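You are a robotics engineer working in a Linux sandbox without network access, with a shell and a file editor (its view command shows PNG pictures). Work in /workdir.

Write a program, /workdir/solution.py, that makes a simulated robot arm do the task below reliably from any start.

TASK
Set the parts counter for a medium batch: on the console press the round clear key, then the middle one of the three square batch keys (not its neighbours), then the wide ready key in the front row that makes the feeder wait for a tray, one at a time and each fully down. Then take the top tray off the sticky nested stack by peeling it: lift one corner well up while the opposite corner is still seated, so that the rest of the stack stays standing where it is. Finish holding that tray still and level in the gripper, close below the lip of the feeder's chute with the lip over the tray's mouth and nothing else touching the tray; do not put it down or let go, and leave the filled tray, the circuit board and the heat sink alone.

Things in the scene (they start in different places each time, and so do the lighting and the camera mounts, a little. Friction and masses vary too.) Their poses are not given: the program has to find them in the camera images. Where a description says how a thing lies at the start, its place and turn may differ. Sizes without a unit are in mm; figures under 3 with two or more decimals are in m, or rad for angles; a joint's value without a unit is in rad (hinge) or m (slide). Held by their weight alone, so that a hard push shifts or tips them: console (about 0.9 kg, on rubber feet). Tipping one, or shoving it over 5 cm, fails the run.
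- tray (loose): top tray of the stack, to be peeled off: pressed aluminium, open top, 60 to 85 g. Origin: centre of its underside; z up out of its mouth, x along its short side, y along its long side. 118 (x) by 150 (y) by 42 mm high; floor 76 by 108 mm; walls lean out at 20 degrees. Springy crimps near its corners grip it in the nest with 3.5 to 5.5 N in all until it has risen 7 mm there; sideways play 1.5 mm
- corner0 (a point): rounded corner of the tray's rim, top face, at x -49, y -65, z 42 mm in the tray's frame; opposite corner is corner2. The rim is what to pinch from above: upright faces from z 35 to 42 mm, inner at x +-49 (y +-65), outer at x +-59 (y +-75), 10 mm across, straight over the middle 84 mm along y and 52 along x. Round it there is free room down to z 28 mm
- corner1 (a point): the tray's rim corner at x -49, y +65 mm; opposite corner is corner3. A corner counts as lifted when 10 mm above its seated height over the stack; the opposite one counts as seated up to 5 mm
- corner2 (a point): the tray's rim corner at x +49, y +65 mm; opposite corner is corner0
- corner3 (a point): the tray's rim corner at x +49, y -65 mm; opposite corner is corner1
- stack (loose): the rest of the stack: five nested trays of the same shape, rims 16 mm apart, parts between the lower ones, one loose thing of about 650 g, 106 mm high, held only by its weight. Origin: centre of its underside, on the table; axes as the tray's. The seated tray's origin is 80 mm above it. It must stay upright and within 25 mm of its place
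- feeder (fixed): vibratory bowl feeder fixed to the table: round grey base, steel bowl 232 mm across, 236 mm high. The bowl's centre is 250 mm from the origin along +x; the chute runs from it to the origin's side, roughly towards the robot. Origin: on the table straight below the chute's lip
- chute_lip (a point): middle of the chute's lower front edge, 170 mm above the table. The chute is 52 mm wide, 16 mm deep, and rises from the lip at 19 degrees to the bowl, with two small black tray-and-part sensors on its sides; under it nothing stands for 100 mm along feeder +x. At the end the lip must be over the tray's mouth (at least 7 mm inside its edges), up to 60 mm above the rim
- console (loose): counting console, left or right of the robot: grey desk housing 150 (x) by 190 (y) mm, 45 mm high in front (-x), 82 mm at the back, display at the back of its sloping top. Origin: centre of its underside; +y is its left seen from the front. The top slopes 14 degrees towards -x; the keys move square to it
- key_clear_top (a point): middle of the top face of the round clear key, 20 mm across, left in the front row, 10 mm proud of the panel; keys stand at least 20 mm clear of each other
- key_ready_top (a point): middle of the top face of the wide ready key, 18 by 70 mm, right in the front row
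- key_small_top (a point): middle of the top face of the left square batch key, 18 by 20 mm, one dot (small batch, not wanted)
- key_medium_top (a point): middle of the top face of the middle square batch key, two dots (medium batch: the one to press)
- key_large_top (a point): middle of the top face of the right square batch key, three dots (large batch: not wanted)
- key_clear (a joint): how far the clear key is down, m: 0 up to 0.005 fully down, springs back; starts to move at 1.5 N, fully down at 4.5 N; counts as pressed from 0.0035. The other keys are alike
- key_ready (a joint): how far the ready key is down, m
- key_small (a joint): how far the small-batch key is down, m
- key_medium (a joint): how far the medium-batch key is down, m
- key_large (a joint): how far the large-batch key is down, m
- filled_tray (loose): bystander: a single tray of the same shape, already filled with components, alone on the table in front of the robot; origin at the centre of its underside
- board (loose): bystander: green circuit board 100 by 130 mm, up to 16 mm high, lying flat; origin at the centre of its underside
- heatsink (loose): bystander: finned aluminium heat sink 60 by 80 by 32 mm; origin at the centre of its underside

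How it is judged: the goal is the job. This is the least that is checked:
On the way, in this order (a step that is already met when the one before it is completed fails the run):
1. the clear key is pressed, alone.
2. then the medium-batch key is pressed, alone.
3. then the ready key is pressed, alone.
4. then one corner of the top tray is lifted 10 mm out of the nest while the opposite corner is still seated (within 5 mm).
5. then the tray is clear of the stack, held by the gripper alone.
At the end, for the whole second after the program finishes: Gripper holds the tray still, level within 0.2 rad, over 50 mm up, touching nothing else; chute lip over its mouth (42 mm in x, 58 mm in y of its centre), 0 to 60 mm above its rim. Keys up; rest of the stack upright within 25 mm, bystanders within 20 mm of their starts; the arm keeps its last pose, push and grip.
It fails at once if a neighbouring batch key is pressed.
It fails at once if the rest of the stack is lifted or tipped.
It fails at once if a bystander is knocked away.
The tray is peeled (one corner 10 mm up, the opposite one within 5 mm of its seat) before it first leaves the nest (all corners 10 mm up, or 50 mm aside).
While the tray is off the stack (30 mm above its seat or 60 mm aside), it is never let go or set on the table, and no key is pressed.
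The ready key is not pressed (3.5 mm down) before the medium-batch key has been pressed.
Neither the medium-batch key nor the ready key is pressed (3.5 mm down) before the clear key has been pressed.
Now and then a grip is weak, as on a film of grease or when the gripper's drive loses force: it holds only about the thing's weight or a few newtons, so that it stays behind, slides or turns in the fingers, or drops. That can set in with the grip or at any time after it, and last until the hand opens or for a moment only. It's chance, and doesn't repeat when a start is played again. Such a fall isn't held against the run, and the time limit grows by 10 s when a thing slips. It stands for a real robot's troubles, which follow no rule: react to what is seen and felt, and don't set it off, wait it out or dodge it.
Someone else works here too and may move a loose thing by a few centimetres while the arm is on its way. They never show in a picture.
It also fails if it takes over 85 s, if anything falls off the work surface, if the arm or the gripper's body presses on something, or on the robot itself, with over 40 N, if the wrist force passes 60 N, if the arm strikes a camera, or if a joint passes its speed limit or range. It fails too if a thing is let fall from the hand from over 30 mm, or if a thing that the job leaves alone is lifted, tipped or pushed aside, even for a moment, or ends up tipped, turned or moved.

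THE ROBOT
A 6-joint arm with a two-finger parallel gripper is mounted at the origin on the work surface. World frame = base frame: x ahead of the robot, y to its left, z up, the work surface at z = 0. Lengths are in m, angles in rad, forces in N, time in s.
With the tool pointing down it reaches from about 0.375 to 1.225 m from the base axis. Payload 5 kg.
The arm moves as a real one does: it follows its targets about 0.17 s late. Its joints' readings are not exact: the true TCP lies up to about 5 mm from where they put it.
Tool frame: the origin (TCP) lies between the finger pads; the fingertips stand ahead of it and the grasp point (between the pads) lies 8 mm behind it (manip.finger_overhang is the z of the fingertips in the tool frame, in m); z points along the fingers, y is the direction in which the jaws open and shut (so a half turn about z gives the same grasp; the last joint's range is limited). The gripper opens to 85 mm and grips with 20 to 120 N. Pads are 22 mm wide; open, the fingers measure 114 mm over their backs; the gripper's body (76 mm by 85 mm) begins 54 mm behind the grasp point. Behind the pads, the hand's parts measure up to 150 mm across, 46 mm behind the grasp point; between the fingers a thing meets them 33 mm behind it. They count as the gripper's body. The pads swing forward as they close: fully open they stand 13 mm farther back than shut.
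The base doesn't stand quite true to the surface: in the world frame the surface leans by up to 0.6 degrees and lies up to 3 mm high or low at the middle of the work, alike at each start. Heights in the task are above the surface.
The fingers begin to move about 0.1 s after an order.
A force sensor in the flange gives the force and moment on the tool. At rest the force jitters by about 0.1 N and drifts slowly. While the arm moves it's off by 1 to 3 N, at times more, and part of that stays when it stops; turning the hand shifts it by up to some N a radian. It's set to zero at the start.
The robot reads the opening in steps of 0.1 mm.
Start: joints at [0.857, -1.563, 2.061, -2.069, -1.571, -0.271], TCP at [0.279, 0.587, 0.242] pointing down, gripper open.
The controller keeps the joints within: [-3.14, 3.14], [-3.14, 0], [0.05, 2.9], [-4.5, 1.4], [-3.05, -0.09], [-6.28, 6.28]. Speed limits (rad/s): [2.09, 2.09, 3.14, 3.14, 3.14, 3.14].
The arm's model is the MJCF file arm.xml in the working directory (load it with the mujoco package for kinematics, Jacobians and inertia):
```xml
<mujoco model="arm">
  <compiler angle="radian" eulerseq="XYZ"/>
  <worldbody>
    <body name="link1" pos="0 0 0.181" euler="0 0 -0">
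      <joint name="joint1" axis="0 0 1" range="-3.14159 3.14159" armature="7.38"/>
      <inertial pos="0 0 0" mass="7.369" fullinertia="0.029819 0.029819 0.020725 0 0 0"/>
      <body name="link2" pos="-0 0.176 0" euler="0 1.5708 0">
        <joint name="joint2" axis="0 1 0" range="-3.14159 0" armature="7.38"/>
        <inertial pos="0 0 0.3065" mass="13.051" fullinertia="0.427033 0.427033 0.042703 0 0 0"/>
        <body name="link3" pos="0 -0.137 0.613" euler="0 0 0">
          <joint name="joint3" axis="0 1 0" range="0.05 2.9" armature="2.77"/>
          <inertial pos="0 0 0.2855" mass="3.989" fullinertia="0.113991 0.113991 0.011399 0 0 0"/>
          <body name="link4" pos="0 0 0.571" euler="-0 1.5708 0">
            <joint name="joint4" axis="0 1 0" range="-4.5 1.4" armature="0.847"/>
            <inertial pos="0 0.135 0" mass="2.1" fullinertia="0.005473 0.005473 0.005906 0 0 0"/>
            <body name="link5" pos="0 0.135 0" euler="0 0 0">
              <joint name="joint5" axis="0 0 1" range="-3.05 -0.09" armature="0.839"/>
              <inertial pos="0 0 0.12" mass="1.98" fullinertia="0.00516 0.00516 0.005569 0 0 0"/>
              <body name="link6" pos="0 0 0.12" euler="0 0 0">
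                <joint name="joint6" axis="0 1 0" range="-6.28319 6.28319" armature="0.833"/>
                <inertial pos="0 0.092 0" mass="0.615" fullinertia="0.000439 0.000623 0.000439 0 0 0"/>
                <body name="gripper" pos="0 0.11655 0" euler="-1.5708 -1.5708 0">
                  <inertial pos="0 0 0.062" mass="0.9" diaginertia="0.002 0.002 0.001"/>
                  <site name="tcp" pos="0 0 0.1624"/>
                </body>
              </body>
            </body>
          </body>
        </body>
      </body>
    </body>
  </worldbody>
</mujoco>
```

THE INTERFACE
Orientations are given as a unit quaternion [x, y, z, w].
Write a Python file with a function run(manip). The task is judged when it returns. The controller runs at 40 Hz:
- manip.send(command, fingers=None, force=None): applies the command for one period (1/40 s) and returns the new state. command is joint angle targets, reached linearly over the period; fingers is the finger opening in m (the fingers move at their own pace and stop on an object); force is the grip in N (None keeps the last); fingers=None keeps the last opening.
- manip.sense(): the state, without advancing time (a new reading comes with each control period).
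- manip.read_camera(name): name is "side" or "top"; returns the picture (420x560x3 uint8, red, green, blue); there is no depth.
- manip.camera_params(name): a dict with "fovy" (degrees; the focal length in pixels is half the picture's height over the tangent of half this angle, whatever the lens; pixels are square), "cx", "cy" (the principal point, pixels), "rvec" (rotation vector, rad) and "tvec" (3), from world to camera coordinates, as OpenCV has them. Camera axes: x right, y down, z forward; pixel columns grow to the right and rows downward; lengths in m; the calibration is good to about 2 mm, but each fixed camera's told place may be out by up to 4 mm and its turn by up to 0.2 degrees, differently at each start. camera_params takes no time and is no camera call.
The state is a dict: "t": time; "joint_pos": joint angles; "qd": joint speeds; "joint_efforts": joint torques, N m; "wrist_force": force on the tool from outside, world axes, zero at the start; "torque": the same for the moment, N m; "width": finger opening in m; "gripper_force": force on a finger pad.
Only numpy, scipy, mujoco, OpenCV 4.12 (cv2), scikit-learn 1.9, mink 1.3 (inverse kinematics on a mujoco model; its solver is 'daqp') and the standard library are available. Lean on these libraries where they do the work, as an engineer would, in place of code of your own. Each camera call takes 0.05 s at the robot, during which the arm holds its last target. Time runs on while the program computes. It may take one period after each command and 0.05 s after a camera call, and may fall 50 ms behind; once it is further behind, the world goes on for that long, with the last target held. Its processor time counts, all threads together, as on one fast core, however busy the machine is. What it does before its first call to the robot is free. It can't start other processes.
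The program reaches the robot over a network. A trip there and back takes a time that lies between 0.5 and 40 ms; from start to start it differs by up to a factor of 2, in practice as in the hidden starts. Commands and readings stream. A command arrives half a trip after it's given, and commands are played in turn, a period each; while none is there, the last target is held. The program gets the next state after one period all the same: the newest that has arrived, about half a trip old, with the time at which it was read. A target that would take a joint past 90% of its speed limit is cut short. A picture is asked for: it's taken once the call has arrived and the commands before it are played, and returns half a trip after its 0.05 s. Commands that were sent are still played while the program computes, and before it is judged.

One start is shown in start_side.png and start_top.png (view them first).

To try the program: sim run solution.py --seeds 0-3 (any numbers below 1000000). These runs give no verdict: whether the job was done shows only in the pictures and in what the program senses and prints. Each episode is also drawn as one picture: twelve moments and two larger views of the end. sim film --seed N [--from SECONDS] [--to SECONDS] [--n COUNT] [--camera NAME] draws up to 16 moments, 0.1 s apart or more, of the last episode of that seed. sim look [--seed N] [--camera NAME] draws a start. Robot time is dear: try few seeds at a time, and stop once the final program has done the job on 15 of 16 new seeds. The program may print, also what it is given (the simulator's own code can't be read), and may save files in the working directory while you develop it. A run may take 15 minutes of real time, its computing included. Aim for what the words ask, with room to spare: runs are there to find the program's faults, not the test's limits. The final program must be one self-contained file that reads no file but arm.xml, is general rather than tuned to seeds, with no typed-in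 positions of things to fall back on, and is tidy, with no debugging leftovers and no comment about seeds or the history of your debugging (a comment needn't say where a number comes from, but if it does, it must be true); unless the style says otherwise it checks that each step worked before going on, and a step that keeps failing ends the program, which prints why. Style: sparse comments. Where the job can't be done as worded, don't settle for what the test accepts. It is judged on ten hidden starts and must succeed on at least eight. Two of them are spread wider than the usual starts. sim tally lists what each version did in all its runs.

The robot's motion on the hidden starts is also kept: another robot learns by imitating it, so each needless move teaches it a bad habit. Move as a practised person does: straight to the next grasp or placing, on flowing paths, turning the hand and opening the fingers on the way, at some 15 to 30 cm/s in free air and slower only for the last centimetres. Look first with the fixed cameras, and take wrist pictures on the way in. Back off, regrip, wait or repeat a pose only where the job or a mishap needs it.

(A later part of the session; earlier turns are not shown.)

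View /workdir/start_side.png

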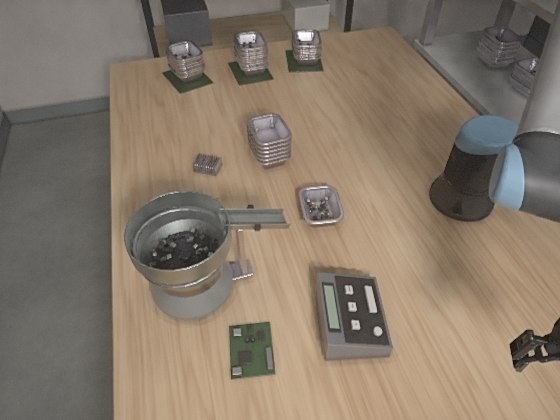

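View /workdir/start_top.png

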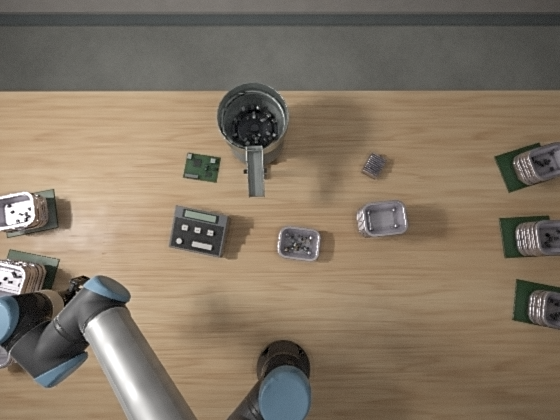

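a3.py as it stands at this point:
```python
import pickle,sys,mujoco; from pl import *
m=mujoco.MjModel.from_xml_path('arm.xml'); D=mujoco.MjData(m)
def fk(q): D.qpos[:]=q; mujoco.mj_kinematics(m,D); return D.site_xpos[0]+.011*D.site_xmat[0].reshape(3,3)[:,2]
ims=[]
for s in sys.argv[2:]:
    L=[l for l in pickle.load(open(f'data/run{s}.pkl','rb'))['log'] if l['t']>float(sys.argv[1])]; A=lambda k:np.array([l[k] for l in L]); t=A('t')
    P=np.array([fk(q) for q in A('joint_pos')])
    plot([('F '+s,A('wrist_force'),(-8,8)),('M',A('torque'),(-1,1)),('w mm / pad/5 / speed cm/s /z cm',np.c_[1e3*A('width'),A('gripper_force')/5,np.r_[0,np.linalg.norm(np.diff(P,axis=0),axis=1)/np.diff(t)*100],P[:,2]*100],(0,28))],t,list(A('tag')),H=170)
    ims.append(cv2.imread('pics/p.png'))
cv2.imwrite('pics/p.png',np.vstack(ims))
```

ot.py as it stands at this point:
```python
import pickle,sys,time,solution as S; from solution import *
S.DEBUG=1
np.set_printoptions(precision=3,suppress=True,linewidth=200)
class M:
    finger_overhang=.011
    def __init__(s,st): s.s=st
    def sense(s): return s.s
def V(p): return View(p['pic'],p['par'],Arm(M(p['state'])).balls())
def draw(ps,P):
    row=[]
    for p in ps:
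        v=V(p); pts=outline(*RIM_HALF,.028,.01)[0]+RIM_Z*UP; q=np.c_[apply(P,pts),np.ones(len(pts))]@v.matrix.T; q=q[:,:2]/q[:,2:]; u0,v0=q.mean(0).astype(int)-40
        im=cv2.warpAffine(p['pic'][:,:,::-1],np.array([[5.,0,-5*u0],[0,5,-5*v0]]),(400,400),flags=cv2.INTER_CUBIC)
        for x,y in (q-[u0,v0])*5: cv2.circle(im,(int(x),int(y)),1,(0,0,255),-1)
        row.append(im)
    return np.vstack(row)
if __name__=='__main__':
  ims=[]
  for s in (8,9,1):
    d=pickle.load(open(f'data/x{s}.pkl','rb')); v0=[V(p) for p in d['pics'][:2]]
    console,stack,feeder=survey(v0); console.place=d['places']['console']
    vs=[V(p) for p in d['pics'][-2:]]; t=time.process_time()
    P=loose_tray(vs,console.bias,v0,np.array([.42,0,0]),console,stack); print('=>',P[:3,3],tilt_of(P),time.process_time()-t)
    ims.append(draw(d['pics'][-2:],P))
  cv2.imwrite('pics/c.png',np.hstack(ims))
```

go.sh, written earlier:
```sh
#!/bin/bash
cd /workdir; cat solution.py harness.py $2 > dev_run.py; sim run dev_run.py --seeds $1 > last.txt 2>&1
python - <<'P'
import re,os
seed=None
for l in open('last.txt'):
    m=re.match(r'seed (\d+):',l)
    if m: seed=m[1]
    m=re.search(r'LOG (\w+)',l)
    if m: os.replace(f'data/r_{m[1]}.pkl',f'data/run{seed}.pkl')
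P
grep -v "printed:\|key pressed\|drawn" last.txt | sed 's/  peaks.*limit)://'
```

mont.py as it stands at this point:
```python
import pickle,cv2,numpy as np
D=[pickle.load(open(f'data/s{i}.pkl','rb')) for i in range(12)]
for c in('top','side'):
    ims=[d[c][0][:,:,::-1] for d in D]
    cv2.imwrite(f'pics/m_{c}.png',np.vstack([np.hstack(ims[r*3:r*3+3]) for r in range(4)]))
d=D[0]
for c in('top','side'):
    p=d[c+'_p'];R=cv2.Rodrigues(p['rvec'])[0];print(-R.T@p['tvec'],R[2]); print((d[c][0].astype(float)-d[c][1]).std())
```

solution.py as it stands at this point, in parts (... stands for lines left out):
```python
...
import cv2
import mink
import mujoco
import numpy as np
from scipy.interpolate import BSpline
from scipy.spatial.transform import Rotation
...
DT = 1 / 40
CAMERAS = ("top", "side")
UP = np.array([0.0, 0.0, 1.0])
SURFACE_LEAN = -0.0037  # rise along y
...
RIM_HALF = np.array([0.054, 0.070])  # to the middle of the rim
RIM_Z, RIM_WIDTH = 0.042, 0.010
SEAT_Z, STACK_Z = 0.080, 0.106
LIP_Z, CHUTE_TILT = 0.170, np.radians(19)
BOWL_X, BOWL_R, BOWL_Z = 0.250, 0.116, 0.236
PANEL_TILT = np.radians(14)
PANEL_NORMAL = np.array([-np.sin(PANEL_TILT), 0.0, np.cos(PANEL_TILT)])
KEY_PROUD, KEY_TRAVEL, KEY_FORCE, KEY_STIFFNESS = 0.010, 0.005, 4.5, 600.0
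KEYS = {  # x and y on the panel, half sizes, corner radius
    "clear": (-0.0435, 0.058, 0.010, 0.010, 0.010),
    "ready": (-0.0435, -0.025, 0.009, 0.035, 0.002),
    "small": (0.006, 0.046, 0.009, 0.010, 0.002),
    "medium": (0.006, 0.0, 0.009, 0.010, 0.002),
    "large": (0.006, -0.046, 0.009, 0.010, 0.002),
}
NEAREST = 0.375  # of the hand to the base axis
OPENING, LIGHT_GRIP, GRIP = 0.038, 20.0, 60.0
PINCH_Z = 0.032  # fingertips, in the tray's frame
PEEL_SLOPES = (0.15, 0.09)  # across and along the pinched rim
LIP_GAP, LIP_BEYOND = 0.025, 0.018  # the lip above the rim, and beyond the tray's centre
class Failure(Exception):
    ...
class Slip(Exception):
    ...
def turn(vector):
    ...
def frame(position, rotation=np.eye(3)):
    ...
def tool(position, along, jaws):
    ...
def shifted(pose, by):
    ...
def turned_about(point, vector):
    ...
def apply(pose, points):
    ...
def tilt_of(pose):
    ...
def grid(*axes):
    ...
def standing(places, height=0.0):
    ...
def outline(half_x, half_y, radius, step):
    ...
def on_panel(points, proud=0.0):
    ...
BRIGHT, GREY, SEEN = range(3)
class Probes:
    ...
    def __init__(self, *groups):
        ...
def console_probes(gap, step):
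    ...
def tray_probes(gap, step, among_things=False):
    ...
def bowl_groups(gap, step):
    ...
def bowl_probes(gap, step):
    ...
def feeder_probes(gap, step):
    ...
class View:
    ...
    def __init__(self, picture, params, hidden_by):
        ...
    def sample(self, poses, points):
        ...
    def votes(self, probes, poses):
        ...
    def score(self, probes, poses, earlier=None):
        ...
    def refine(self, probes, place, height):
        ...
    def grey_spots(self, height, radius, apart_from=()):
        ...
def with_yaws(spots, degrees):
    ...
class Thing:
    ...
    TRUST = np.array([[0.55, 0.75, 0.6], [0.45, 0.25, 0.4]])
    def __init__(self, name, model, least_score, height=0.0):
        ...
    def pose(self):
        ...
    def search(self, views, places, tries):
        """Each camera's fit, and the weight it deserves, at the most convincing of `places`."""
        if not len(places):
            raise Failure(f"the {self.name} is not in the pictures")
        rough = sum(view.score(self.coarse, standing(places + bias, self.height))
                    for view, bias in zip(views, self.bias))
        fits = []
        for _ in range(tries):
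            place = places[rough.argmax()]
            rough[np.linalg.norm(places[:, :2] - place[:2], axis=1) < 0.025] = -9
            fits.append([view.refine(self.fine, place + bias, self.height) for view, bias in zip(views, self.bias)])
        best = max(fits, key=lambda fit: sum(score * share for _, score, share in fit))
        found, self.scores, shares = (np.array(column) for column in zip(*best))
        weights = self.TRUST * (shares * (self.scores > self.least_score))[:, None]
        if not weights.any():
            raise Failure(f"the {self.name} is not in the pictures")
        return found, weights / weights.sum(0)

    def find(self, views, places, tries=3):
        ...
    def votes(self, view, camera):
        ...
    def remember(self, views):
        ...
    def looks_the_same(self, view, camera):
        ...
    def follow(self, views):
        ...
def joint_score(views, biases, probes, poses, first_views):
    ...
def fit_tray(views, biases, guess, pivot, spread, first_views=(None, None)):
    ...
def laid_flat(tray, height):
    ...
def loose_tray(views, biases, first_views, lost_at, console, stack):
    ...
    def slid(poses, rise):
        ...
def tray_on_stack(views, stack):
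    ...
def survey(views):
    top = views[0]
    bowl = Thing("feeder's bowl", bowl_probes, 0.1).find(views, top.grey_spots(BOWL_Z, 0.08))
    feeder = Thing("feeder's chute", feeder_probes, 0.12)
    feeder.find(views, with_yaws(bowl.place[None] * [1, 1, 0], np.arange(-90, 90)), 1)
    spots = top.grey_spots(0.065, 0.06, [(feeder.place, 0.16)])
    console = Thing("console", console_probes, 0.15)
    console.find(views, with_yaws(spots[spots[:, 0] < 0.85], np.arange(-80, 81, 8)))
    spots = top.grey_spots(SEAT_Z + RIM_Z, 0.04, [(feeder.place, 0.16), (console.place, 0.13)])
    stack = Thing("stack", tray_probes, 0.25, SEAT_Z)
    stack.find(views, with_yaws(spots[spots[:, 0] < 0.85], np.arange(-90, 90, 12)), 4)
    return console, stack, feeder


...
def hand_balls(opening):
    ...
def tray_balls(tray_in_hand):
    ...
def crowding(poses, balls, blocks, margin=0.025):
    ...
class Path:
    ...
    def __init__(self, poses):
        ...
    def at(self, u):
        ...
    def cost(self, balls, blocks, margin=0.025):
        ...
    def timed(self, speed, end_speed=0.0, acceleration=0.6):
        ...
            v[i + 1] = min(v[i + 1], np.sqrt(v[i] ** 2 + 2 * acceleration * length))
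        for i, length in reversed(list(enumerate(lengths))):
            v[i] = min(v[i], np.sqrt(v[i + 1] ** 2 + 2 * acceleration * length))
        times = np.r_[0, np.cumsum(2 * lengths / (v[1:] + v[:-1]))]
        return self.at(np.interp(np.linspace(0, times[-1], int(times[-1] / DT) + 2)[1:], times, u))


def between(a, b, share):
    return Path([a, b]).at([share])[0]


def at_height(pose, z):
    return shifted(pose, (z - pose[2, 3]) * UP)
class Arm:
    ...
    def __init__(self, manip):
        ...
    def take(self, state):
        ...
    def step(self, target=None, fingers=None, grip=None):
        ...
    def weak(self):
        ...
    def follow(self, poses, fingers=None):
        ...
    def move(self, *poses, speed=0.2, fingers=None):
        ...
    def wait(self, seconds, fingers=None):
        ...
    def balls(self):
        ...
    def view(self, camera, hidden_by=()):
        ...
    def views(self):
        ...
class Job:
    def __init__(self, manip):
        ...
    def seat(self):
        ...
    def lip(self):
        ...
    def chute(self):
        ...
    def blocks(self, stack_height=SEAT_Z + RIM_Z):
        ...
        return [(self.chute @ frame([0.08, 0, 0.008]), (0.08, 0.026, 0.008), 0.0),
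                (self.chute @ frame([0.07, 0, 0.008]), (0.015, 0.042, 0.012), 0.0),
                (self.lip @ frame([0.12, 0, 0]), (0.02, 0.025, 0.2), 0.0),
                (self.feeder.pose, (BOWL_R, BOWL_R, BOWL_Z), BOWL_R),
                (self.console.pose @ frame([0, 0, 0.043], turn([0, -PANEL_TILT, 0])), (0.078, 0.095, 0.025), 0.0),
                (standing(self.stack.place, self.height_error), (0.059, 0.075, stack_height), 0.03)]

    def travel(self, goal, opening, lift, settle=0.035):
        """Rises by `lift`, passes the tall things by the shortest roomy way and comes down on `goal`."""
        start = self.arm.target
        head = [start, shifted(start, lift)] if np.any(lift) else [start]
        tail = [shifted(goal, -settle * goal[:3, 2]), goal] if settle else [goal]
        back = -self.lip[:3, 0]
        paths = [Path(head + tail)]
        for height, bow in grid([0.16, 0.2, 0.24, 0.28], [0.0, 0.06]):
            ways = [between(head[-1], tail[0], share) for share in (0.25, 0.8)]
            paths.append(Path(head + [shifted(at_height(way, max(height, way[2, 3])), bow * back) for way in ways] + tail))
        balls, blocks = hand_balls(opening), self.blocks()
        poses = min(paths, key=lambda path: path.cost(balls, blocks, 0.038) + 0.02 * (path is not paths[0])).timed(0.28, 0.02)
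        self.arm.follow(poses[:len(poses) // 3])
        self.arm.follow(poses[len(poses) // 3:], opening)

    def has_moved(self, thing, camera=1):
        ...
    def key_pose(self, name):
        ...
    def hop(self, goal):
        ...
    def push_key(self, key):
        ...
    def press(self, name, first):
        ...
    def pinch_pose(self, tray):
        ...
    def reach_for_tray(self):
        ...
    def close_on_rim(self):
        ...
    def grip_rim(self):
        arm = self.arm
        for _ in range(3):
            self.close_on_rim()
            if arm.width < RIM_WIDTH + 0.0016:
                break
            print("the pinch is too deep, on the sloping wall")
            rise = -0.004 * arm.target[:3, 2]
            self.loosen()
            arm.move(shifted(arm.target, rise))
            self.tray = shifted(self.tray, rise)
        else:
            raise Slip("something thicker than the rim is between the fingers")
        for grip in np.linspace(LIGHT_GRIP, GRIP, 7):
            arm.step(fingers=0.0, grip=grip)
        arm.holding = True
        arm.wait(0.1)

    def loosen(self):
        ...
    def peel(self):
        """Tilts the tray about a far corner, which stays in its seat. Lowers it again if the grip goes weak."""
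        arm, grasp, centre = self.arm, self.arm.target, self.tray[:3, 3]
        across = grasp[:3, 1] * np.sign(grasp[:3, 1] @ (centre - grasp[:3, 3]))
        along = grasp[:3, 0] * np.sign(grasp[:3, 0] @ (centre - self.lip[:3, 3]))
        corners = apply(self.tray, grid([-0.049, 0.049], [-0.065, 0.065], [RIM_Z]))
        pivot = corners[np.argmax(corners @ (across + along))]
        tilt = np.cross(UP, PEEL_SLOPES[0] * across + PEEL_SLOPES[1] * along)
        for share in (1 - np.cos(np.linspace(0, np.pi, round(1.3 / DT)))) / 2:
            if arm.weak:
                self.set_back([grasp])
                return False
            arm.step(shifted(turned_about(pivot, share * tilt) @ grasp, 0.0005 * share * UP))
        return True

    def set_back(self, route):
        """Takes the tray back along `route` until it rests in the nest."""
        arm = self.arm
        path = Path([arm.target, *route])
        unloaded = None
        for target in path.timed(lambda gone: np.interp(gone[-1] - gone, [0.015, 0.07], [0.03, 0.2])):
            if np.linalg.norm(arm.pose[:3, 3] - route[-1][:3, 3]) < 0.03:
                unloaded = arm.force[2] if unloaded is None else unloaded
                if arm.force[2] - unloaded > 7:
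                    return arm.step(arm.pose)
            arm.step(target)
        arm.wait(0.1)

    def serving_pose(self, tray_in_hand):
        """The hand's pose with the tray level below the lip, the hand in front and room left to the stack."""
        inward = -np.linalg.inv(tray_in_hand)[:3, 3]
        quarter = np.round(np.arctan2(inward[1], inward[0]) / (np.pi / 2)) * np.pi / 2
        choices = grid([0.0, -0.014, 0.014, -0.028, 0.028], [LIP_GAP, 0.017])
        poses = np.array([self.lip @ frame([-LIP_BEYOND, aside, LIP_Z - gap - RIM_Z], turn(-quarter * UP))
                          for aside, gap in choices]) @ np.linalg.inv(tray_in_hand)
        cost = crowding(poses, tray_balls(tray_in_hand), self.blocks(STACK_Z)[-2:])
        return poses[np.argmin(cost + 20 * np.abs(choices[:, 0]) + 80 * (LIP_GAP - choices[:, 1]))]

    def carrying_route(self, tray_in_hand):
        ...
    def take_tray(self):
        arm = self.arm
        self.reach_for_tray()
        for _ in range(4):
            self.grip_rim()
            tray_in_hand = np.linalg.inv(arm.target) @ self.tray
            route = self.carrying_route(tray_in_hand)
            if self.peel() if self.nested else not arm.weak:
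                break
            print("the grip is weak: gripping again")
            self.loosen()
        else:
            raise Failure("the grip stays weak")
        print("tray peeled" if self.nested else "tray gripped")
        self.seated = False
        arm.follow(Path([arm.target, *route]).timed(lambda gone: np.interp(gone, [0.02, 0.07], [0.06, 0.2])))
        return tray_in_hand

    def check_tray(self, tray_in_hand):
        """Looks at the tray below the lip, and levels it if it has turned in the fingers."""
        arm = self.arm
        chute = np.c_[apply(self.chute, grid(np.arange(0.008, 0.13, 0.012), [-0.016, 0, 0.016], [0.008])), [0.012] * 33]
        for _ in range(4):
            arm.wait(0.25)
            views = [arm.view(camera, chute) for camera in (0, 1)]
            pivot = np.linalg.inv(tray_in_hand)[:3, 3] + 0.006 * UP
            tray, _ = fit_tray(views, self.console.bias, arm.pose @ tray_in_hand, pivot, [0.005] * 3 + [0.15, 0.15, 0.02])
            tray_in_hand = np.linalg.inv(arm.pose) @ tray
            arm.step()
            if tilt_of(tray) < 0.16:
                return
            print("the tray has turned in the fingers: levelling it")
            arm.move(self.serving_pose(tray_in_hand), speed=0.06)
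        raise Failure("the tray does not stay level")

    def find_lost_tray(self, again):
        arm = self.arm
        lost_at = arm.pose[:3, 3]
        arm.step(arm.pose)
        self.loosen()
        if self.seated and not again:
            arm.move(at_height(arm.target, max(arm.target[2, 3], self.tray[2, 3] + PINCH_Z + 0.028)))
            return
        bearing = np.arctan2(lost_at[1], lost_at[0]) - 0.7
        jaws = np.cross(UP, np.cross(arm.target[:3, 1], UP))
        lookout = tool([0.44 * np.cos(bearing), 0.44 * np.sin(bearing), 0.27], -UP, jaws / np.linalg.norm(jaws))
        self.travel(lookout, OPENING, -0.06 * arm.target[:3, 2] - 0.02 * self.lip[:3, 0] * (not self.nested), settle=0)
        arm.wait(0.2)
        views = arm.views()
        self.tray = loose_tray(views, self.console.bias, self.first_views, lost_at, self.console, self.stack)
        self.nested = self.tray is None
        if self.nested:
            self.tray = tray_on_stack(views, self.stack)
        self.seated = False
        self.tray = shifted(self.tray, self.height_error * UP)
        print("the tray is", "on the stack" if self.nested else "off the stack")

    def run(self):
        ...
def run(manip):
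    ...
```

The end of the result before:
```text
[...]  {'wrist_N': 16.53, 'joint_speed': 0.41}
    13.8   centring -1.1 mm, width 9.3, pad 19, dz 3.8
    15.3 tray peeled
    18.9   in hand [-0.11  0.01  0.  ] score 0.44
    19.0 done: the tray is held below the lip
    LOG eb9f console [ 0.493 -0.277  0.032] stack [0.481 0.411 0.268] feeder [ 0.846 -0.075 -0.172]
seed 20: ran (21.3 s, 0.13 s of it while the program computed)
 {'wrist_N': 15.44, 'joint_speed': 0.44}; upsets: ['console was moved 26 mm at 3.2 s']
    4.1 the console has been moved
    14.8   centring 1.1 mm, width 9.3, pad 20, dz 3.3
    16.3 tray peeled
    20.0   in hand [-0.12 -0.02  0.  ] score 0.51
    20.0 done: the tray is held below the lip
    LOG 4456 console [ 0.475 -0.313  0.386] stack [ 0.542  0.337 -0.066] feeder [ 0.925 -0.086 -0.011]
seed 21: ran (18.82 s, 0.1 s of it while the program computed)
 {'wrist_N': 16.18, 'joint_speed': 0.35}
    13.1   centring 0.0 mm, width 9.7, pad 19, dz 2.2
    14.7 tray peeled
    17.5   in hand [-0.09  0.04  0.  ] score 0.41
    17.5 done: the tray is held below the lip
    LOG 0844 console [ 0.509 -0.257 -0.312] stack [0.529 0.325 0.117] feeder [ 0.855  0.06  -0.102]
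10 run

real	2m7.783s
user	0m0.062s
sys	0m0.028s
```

```bash
cd /workdir; python - <<'E'
import pickle,cv2,numpy as np
d=pickle.load(open('data/run14.pkl','rb')); P=[p for p in d['pics'] if p['cam']=='side'][-2:]
a,b=[cv2.resize(p['pic'][130:250,180:300,::-1],None,fx=5,fy=5,interpolation=cv2.INTER_CUBIC) for p in P]
cv2.imwrite('pics/c.png',np.hstack([a,b,cv2.absdiff(a,b)*4]))
print([(round(l['t'],2),round(l['width']*1e3,1),round(l['gripper_force'],1)) for l in d['log'] if l['t']>17][::4])
E
python a3.py 0 14 16 13
```

View /workdir/pics/c.png

View /workdir/pics/p.png

```text
[(17.02, 7.8, 57.6), (17.12, 7.7, 56.8), (17.22, 9.3, 11.6), (17.32, 9.5, 10.7), (17.42, 9.5, 10.8), (17.52, 9.5, 10.8), (17.62, 9.5, 10.8), (17.72, 9.5, 10.8), (17.82, 9.5, 10.8), (17.92, 9.5, 10.8), (18.13, 9.5, 10.8), (18.23, 9.5, 10.8), (18.33, 9.5, 10.8), (18.43, 9.5, 10.8), (18.53, 9.5, 10.8), (18.63, 9.5, 10.8), (18.73, 9.5, 10.8), (18.83, 9.5, 10.8), (18.93, 9.5, 10.8), (19.03, 9.5, 10.8), (19.13, 9.5, 10.8), (19.23, 9.5, 10.8), (19.33, 9.5, 10.8), (19.43, 9.5, 10.8), (19.53, 9.5, 10.8), (19.63, 9.5, 10.8), (19.73, 9.5, 10.8), (19.83, 9.5, 10.8), (19.93, 9.5, 10.8), (20.03, 9.5, 10.8), (20.13, 9.5, 10.8), (20.23, 9.5, 10.8), (20.33, 9.5, 10.8), (20.43, 9.5, 10.8), (20.53, 9.5, 10.8), (20.63, 9.5, 10.8), (20.73, 9.5, 10.8), (20.83, 9.5, 10.8), (20.93, 9.5, 10.8), (21.03, 9.5, 10.8)]
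```

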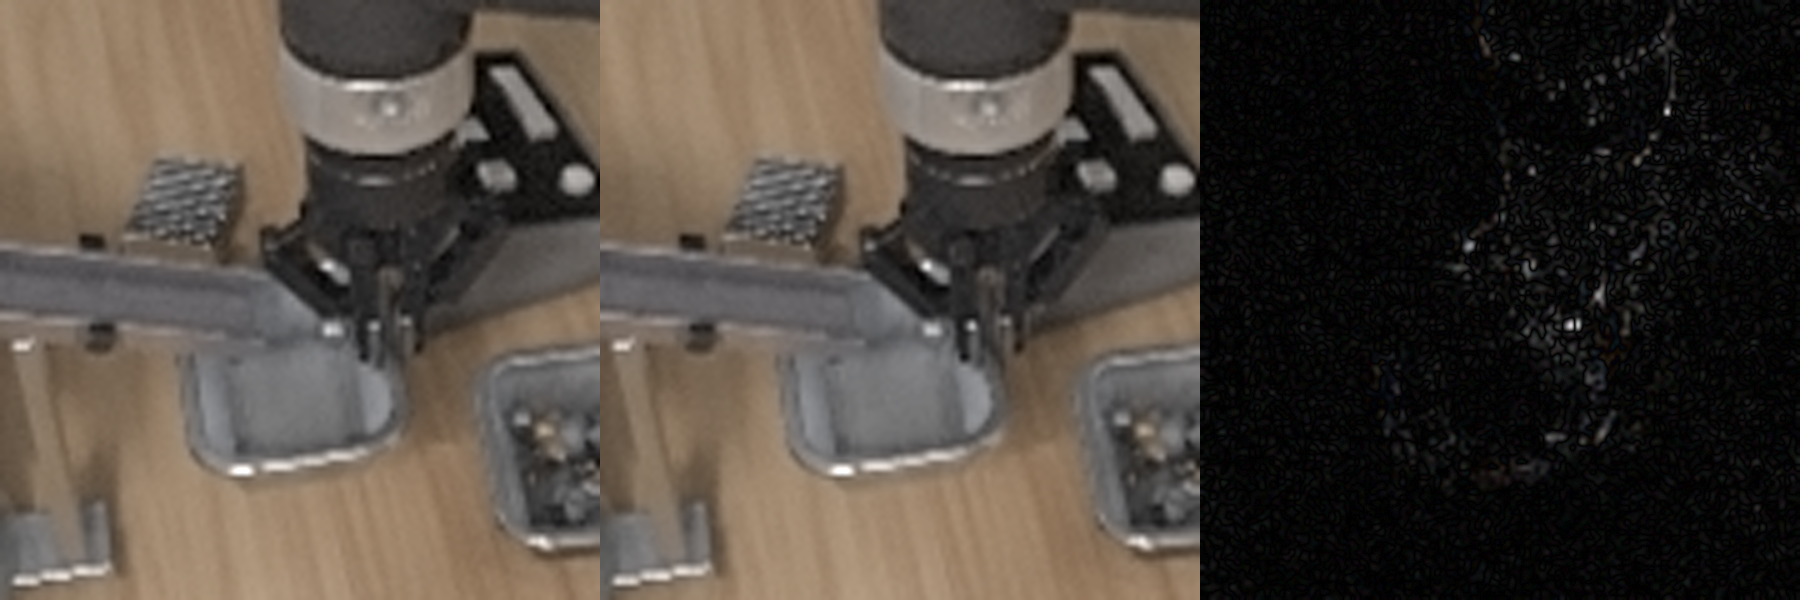

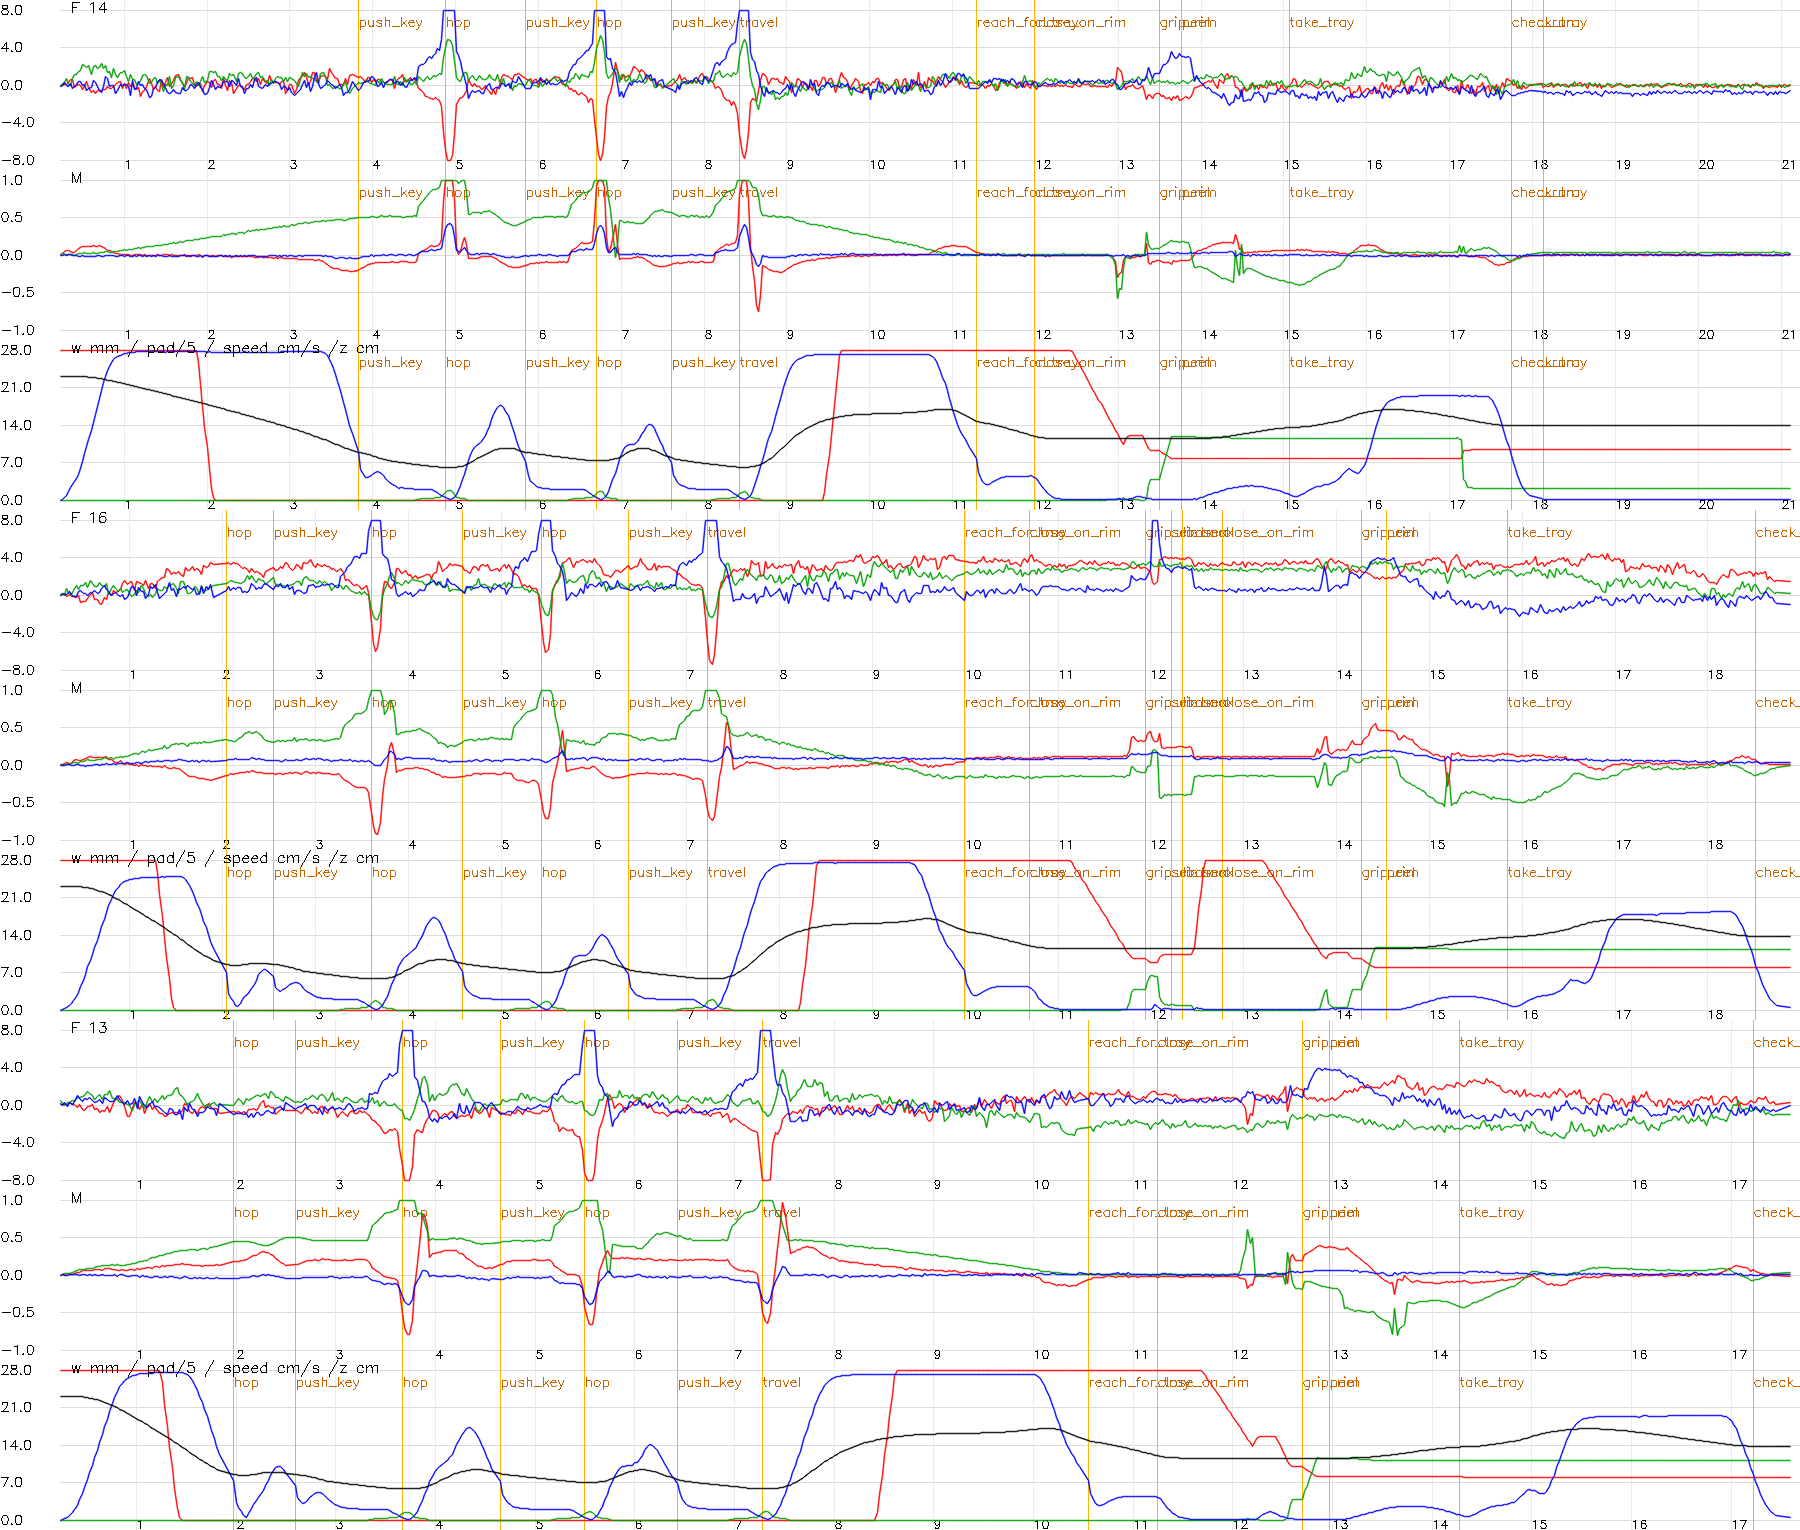

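```bash
cd /workdir; cat > ih3.py <<'E'
from ot import *
import itertools
S.DEBUG=0
C=[]
for s in [1,2,3,4,8,9,11,*range(12,22)]:
    d=pickle.load(open(f'data/run{s}.pkl','rb'))
    console,stack,feeder=survey([View(p['pic'],p['par'],[]) for p in d['pics'][:2]])
    ih=[n for n in d['notes'] if n[0]=='serving_pose'][-1][2][0]
    lip=feeder.pose@frame([-BOWL_X,0,0.002])@frame(LIP_Z*UP,turn([0,-CHUTE_TILT,0]))
    cb=np.c_[apply(lip,grid(np.arange(.008,.13,.012),[-.016,0,.016],[.008])),np.full(33,.012)]
    views=[]
    for p in [p for p in d['pics'] if p['tag'] in('check_tray','fetch_tray')][:2]:
        a=Arm(M(p['state'])); views.append(View(p['pic'],p['par'],np.r_[a.balls(),cb]))
    dz=d['notes'][-1][-1]
    C.append((s,views,a.pose@ih,np.linalg.inv(ih)[:3,3]+.006*UP,console,stack,feeder,dz))
pickle.dump(C,open('data/ih.pk','wb'))
def ev(name,bias,sp,dzk=0,among=False):
    out=[]
    for e in ([0,0,0],[.25,0,0],[-.25,0,0],[0,-.25,0]):
        R=[]
        for s,views,g,pv,c,st,f,dz in C:
            g2=shifted(g,-dzk*dz*UP)@turned_about(pv,np.array(e,float))
            P,sc=fit_tray(views,bias(c,st,f),g2,pv,np.array(sp)); R.append(Rotation.from_matrix(g2[:3,:3].T@P[:3,:3]).as_rotvec()[:2])
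        R=np.array(R); N=np.linalg.norm(R,axis=1); out.append(f'{R.mean(0).round(2)} sd {R.std(0).round(2)} {N.min():.2f}-{N.max():.2f}')
    print(name,*out,sep=' | ')
sp=[.005]*3+[.15,.15,.02]
ev('console',lambda c,s,f:c.bias,sp)
ev('console dz',lambda c,s,f:c.bias,sp,1)
ev('feeder dz',lambda c,s,f:f.bias,sp,1)
ev('zero dz',lambda c,s,f:0*f.bias,sp,1)
ev('near dz',lambda c,s,f:(c if c.place[1]>0 else s).bias,sp,1)
ev('near dz wide',lambda c,s,f:(c if c.place[1]>0 else s).bias,[.008]*3+[.15,.15,.02],1)
ev('console dz wide',lambda c,s,f:c.bias,[.008]*3+[.15,.15,.02],1)
E
OPENBLAS_NUM_THREADS=1 python ih3.py
```

```text
console | [-0.06  0.04] sd [0.06 0.03] 0.05-0.16 | [-0.25  0.04] sd [0.05 0.03] 0.13-0.34 | [0.13 0.02] sd [0.07 0.04] 0.07-0.25 | [-0.07  0.26] sd [0.05 0.03] 0.20-0.33
console dz | [-0.04  0.02] sd [0.06 0.03] 0.02-0.15 | [-0.23  0.03] sd [0.05 0.02] 0.12-0.33 | [0.14 0.01] sd [0.07 0.04] 0.08-0.25 | [-0.03  0.26] sd [0.06 0.03] 0.19-0.32
feeder dz | [-0.    0.01] sd [0.06 0.03] 0.01-0.14 | [-0.21  0.03] sd [0.07 0.02] 0.06-0.35 | [ 0.16 -0.02] sd [0.08 0.04] 0.11-0.27 | [-0.01  0.23] sd [0.06 0.04] 0.16-0.29
zero dz | [-0.01  0.04] sd [0.07 0.04] 0.02-0.20 | [-0.21  0.04] sd [0.07 0.03] 0.10-0.31 | [0.17 0.01] sd [0.1  0.05] 0.10-0.37 | [-0.01  0.26] sd [0.07 0.03] 0.22-0.34
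near dz | [-0.03  0.02] sd [0.06 0.03] 0.02-0.15 | [-0.23  0.03] sd [0.05 0.03] 0.12-0.30 | [0.14 0.01] sd [0.07 0.04] 0.10-0.25 | [-0.03  0.25] sd [0.06 0.03] 0.20-0.32
near dz wide | [-0.05  0.03] sd [0.06 0.04] 0.02-0.15 | [-0.21  0.03] sd [0.07 0.03] 0.06-0.35 | [0.13 0.02] sd [0.08 0.04] 0.06-0.25 | [-0.03  0.25] sd [0.06 0.03] 0.20-0.30
console dz wide | [-0.04  0.04] sd [0.05 0.03] 0.03-0.15 | [-0.22  0.03] sd [0.07 0.02] 0.06-0.35 | [0.12 0.02] sd [0.08 0.04] 0.01-0.24 | [-0.03  0.26] sd [0.06 0.03] 0.19-0.30
```

```bash
cd /workdir; python - <<'E'
s=open('solution.py').read()
a=s.index('    def check_tray'); b=s.index('    def find_lost_tray')
s=s[:a]+'''    def check_tray(self, tray_in_hand):
        """Looks at the tray below the lip, and levels it if it has turned in the fingers."""
        arm = self.arm
        chute = apply(self.chute, grid(np.arange(0.008, 0.13, 0.012), [-0.016, 0, 0.016], [0.008]))
        chute = np.c_[chute, np.full(len(chute), 0.012)]
        biases = (self.console.bias + self.feeder.bias) / 2
        pinch = np.linalg.inv(tray_in_hand)[:3, 3] + 0.006 * UP
        for _ in range(4):
            arm.wait(0.25)
            views = [arm.view(camera, chute) for camera in (0, 1)]
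            expected = shifted(arm.pose @ tray_in_hand, -self.height_error * UP)
            tray, _ = fit_tray(views, biases, expected, pinch, [0.005] * 3 + [0.15, 0.15, 0.02])
            arm.step()
            if tilt_of(tray) < 0.18:
                return
            print("the tray has turned in the fingers: levelling it")
            tray_in_hand = tray_in_hand @ frame(pinch, expected[:3, :3].T @ tray[:3, :3]) @ frame(-pinch)
            arm.move(self.serving_pose(tray_in_hand), speed=0.06)
        raise Failure("the tray does not stay level")

'''+s[b:]
s=s.replace("        arm.step(arm.pose)\n        self.loosen()","        self.loosen()")
s=s.replace("def travel(self, goal, opening, lift, settle=0.035):","def travel(self, goal, opening, lift, settle=0.035):")
s=s.replace("        tail = [shifted(goal, -settle","        settle = min(settle, np.linalg.norm((goal - start)[:2, 3]) / 3)\n        tail = [shifted(goal, -settle")
s=s.replace('''        arm.follow(Path([arm.target, *route]).timed(lambda gone: np.interp(gone, [0.02, 0.07], [0.06, 0.2])))
''','''        arm.follow(Path([arm.target, *route]).timed(carrying_speed))
''')
s=s.replace('''def between(''','''def carrying_speed(gone):
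    return np.minimum(np.interp(gone, [0.02, 0.07], [0.06, 0.22]), np.interp(gone[-1] - gone, [0.02, 0.09], [0.08, 0.22]))


def between(''')
a=s.index('    def set_back'); b=s.index('    def serving_pose')
s=s[:a]+'''    def set_back(self, grasp):
        arm, unloaded = self.arm, self.arm.force[2]
        for target in Path([arm.target, grasp]).timed(0.03):
            if arm.force[2] - unloaded > 8:
                arm.step(arm.pose)
                break
            arm.step(target)
        arm.wait(0.1)

'''+s[b:]
s=s.replace("self.set_back([grasp])","self.set_back(grasp)")
open('solution.py','w').write(s)
E
cat > mg.py <<'E'
from ot import *
import glob
S.DEBUG=0
starts={}
for i in range(12):
    d=pickle.load(open(f'data/s{i}.pkl','rb')); starts[i]=[dict(pic=d[c][0],par=d[c+'_p'],state=d['s']) for c in CAMERAS]
for f in glob.glob('data/run*.pkl'): starts[int(f[8:-4])]=pickle.load(open(f,'rb'))['pics'][:2]
for i in sorted(starts):
    v=[V(p) for p in starts[i]]; c,st,fe=survey(v)
    sp=v[0].grey_spots(SEAT_Z+RIM_Z,.04,[(fe.place,.16),(c.place,.13),(st.place,.08)]); o=Thing('o',tray_probes,0,SEAT_Z)
    try: o.find(v,with_yaws(sp[sp[:,0]<.85],np.arange(-90,90,12)),4); oo=f'{o.place[:2]} {o.scores.round(2)} margin {st.scores.sum()-o.scores.sum():.2f}'
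    except Failure: oo=''
    print(i,'c',c.scores.round(2),'f',fe.scores.round(2),(np.diff(fe.bias,axis=0)[0]*[1e3,1e3,57]).round(0),'s',st.scores.round(2),(np.diff(st.bias,axis=0)[0]*[1e3,1e3,57]).round(0),oo)
E
OPENBLAS_NUM_THREADS=1 python mg.py
```

```text
0 c [0.45 0.56] f [0.26 0.25] [-3.  8.  1.] s [0.4  0.16] [-0.  0.  0.] [0.489 0.063] [0.22 0.1 ] margin 0.24
1 c [0.43 0.52] f [0.31 0.26] [ 7. -4.  0.] s [0.45 0.26] [ 3. -3.  2.] [ 0.428 -0.075] [0.32 0.02] margin 0.36
2 c [0.47 0.51] f [0.25 0.26] [-1. 14.  4.] s [0.41 0.23] [0. 0. 0.] [0.42  0.018] [0.29 0.03] margin 0.32
3 c [0.44 0.58] f [0.26 0.26] [ 6. -0. -2.] s [0.48 0.22] [ 0.  0. -0.] [ 0.486 -0.003] [0.28 0.07] margin 0.35
4 c [0.41 0.45] f [0.26 0.18] [ 4.  6. -0.] s [0.41 0.14] [ 0.  0. -0.] [ 0.51  -0.055] [0.28 0.02] margin 0.25
5 c [0.49 0.45] f [0.28 0.28] [3. 3. 2.] s [0.51 0.38] [-1.  2.  0.] [ 0.481 -0.013] [0.3 0.1] margin 0.49
6 c [0.35 0.43] f [0.24 0.25] [10.  1. -0.] s [0.36 0.45] [5. 4. 0.] [0.404 0.118] [0.25 0.06] margin 0.50
7 c [0.46 0.47] f [0.23 0.3 ] [11. -1.  1.] s [0.4  0.18] [0. 0. 0.] [0.484 0.047] [0.28 0.02] margin 0.29
8 c [0.43 0.27] f [0.25 0.32] [-6.  3.  1.] s [0.45 0.44] [-3. -4. -0.] [ 0.521 -0.083] [0.29 0.04] margin 0.56
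9 c [0.41 0.2 ] f [0.24 0.23] [ 4.  7. -0.] s [0.41 0.36] [-4.  4.  0.] [ 0.476 -0.057] [0.26 0.05] margin 0.46
10 c [0.36 0.38] f [0.29 0.22] [ 1. 11.  2.] s [0.41 0.14] [0. 0. 0.] [0.497 0.048] [0.25 0.08] margin 0.22
11 c [0.41 0.27] f [0.29 0.19] [10. -0.  4.] s [0.48 0.38] [ 7. -2. -0.] [ 0.445 -0.018] [0.29 0.02] margin 0.56
12 c [0.49 0.55] f [0.32 0.26] [3. 4. 3.] s [0.46 0.15] [ 0.  0. -0.] [ 0.437 -0.022] [0.27 0.04] margin 0.30
13 c [0.37 0.58] f [0.25 0.27] [-4. -4.  2.] s [0.49 0.19] [-0.  0. -0.] [0.439 0.025] [0.28 0.11] margin 0.28
14 c [0.53 0.36] f [0.27 0.26] [ 0. -0.  3.] s [0.57 0.31] [ 9. -4.  1.] [ 0.506 -0.028] [0.28 0.1 ] margin 0.50
15 c [0.36 0.42] f [0.23 0.28] [-5.  0. -0.] s [0.51 0.43] [-3.  2.  1.] [ 0.487 -0.093] [0.27 0.07] margin 0.59
16 c [0.43 0.53] f [0.26 0.3 ] [10.  2.  2.] s [0.48 0.23] [0. 0. 0.] [ 0.424 -0.03 ] [0.29 0.04] margin 0.38
17 c [0.32 0.38] f [0.24 0.24] [14. -9.  1.] s [0.53 0.54] [ 5. -6.  0.] [ 0.435 -0.021] [0.25 0.12] margin 0.70
18 c [0.47 0.39] f [0.25 0.29] [ 1. 10. -0.] s [0.49 0.46] [-1.  5.  0.] [ 0.457 -0.054] [0.28 0.07] margin 0.60
19 c [0.41 0.38] f [0.25 0.23] [ 1. -3.  1.] s [0.58 0.43] [ 3. -4. -0.] [0.405 0.026] [0.27 0.09] margin 0.66
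20 c [0.28 0.28] f [0.23 0.24] [1. 4. 1.] s [0.56 0.45] [ 4.  0. -0.] [ 0.467 -0.105] [0.27 0.06] margin 0.67
21 c [0.39 0.41] f [0.24 0.29] [-5. -3. -2.] s [0.53 0.5 ] [-5. -4. -0.] [0.496 0.093] [0.25 0.02] margin 0.76
```

```bash
cd /workdir; python - <<'E'
s=open('solution.py').read()
s=s.replace("(shares * (self.scores > self.least_score))[:, None]","(shares * np.clip(self.scores - self.least_score, 0, 0.15))[:, None]").replace('tray_probes, 0.25, SEAT_Z','tray_probes, 0.21, SEAT_Z').replace("console_probes, 0.15)","console_probes, 0.12)").replace("feeder_probes, 0.12)","feeder_probes, 0.1)")
open('solution.py','w').write(s)
E
cat > x2.py <<'E'

DEBUG=0
_SC={'f452':('peel',.2,1.2),'9a3a':('take_tray',.9,.5),'6ddc':('take_tray',1.9,.5),'ae45':('take_tray',2.3,.5),'eb9f':('check_tray',0,.2),'33e8':('take_tray',.5,.5),'0844':('take_tray',1.5,.5)}
_send=_Rec.send
def _s(s,c,f=None,g=None):
    h=hashlib.md5(np.array(s.m.camera_params('top')['rvec']).tobytes()).hexdigest()[:4]; tag,t0,dur=_SC[h]; now=s.m.sense()['t']
    fr=sys._getframe(1)
    while fr.f_code.co_name in('step','follow','wait','move'): fr=fr.f_back
    if fr.f_code.co_name==tag and not hasattr(s,'t0'): s.t0=now+t0
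    on=hasattr(s,'t0') and s.t0<=now<s.t0+dur
    if on: f=.0135; s.was=1
    elif getattr(s,'was',0): f=0.; s.was=0
    st=s.m.send(c,f,g); s.log.append(dict(st,cmd=np.array(c),tag=fr.f_code.co_name,fingers=f))
    if hasattr(s,'t0') and s.t0<=now<s.t0+dur+.3: st=dict(st,gripper_force=58.)
    return st
_Rec.send=_s
E
time ./go.sh 12,15,13,17,19,16,21 x2.py
```

```text
seed 12: ran (30.1 s, 0.4 s of it while the program computed)
 {'wrist_N': 15.27, 'joint_speed': 0.45}
    12.0   centring 0.0 mm, width 10.0, pad 19, dz 2.2
    13.6 tray peeled
    13.8 the tray slipped out of the fingers
    16.6 the tray is on the stack
    20.6   centring -1.8 mm, width 10.3, pad 19, dz 2.2
    21.0 the grip is weak: gripping again
    22.9   centring 0.8 mm, width 10.0, pad 19, dz 2.2
    24.5 tray peeled
    28.8   in hand [0.02 0.06 0.02] score 0.50
    28.8 done: the tray is held below the lip
    28.8   WEAK from 12.6 to 21.0, median 0.0 N
    LOG f452 console [ 0.526  0.322 -0.308] stack [ 0.42  -0.398 -0.003] feeder [ 0.738  0.135 -0.064]
seed 15: ran (30.72 s, 1.26 s of it while the program computed)
 {'wrist_N': 16.75, 'joint_speed': 0.4}
    13.8   centring 2.9 mm, width 9.9, pad 19, dz 2.3
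    15.4 tray peeled
    17.0 the tray slipped out of the fingers
    20.3 the tray is on the stack
    24.5   centring 1.9 mm, width 9.5, pad 19, dz 2.3
    26.1 tray peeled
    29.4   in hand [-0.02  0.03  0.  ] score 0.45
    29.4 done: the tray is held below the lip
    29.4   WEAK from 16.4 to 17.0, median 0.0 N
    LOG 9a3a console [ 0.503 -0.317 -0.125] stack [0.437 0.297 0.151] feeder [ 0.835 -0.116 -0.204]
seed 13: ran (27.57 s, 0.61 s of it while the program computed)
 {'wrist_N': 15.56, 'joint_speed': 0.35}; upsets: ['console was moved 32 mm at 1.2 s']
    2.0 the console has been moved
    12.7   centring -3.3 mm, width 9.9, pad 19, dz 2.0
    14.3 tray peeled
    16.9 the tray slipped out of the fingers
    19.8 the tray is off the stack
    23.3   centring 0.0 mm, width 9.7, pad 19, dz 2.0
    23.6 tray gripped
    26.2   in hand [-0.01  0.05 -0.  ] score 0.47
    26.2 done: the tray is held below the lip
    26.2   WEAK from 16.3 to 16.9, median 0.0 N
    LOG 6ddc console [ 0.508  0.304 -0.396] stack [ 0.489 -0.37   0.309] feeder [ 0.843 -0.078 -0.068]
seed 17: ran (78.85 s, 1.87 s of it while the program computed)
 {'wrist_N': 15.81, 'joint_speed': 0.43}
    13.7   centring 3.2 mm, width 9.9, pad 19, dz 2.4
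    14.4 the grip is weak: gripping again
    16.1   centring 0.0 mm, width 9.9, pad 19, dz 2.4
    17.7 tray peeled
    20.7 the tray slipped out of the fingers
    23.6 the tray is off the stack
    27.6   centring -11.6 mm, width 19.5, pad 19, dz 2.4
    27.6 the pinch is too deep, on the sloping wall
    29.6   centring -5.3 mm, width 18.8, pad 21, dz 2.4
    29.6 the pinch is too deep, on the sloping wall
    31.6   centring -4.9 mm, width 18.1, pad 20, dz 2.4
    31.6 the pinch is too deep, on the sloping wall
    32.2 something thicker than the rim is between the fingers
    35.1 the tray is off the stack
    39.0   centring -6.4 mm, width 19.5, pad 19, dz 2.4
    39.0 the pinch is too deep, on the sloping wall
    41.0   centring -4.7 mm, width 18.8, pad 20, dz 2.4
    41.0 the pinch is too deep, on the sloping wall
    43.0   centring -4.9 mm, width 18.1, pad 20, dz 2.4
    43.0 the pinch is too deep, on the sloping wall
    43.6 something thicker than the rim is between the fingers
    46.4 the tray is off the stack
    50.3   centring -6.7 mm, width 19.5, pad 19, dz 2.4
    50.3 the pinch is too deep, on the sloping wall
    52.3   centring -4.9 mm, width 18.8, pad 20, dz 2.4
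    52.3 the pinch is too deep, on the sloping wall
    54.3   centring -4.9 mm, width 18.2, pad 20, dz 2.4
    54.3 the pinch is too deep, on the sloping wall
    54.9 something thicker than the rim is between the fingers
    57.7 the tray is off the stack
    61.6   centring -6.7 mm, width 19.6, pad 19, dz 2.4
    61.6 the pinch is too deep, on the sloping wall
    63.6   centring -4.7 mm, width 18.8, pad 20, dz 2.4
    63.6 the pinch is too deep, on the sloping wall
    65.6   centring -4.9 mm, width 18.2, pad 20, dz 2.4
    65.6 the pinch is too deep, on the sloping wall
    66.2 something thicker than the rim is between the fingers
    69.0 the tray is off the stack
    72.9   centring -7.1 mm, width 19.6, pad 19, dz 2.4
    72.9 the pinch is too deep, on the sloping wall
    74.9   centring -4.7 mm, width 18.8, pad 20, dz 2.4
    74.9 the pinch is too deep, on the sloping wall
    76.9   centring -4.9 mm, width 18.2, pad 20, dz 2.4
    76.9 the pinch is too deep, on the sloping wall
    77.5 something thicker than the rim is between the fingers
    77.5 stopped: the tray keeps getting away
    77.5   WEAK from 14.2 to 20.7, median 0.0 N
    LOG ae45 console [ 0.481 -0.3    0.089] stack [0.449 0.303 0.309] feeder [ 0.882 -0.102 -0.077]
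seed 19: ran (20.38 s, 0.21 s of it while the program computed)
 {'wrist_N': 16.54, 'joint_speed': 0.41}
    13.8   centring -1.1 mm, width 9.3, pad 19, dz 3.8
    15.3 tray peeled
    19.0   in hand [-0.07  0.16  0.01] score 0.32
    19.0 done: the tray is held below the lip
    19.0   WEAK from 18.8 to 19.0, median 0.0 N
    LOG eb9f console [ 0.493 -0.277  0.032] stack [0.481 0.411 0.268] feeder [ 0.846 -0.074 -0.17 ]
seed 16: ran (27.63 s, 0.28 s of it while the program computed)
 {'wrist_N': 17.81, 'joint_speed': 0.33}; upsets: ['console was moved 20 mm at 1.3 s']
    2.1 the console has been moved
    12.0   centring 0.0 mm, width 9.6, pad 19, dz 2.1
    13.6 tray peeled
    14.8 the tray slipped out of the fingers
    17.5 the tray is on the stack
    21.6   centring 1.9 mm, width 11.0, pad 20, dz 2.1
    23.1 tray peeled
    26.3   in hand [0.07 0.13 0.01] score 0.47
    26.3 done: the tray is held below the lip
    26.3   WEAK from 14.2 to 14.8, median 0.0 N
    LOG 33e8 console [0.493 0.309 0.282] stack [ 0.595 -0.233  0.669] feeder [0.92  0.007 0.034]
seed 21: ran (28.06 s, 1.02 s of it while the program computed)
 {'wrist_N': 16.18, 'joint_speed': 0.35}
    13.1   centring 0.0 mm, width 9.7, pad 19, dz 2.2
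    14.7 tray peeled
    16.9 the tray slipped out of the fingers
    20.2 the tray is off the stack
    24.2   centring -0.8 mm, width 9.3, pad 19, dz 2.2
    24.5 tray gripped
    26.7   in hand [-0.1   0.02  0.01] score 0.40
    26.8 done: the tray is held below the lip
    26.8   WEAK from 16.3 to 16.9, median 0.0 N
    LOG 0844 console [ 0.509 -0.257 -0.312] stack [0.529 0.325 0.117] feeder [ 0.854  0.06  -0.103]
7 run

real	2m35.997s
user	0m0.101s
sys	0m0.040s
```

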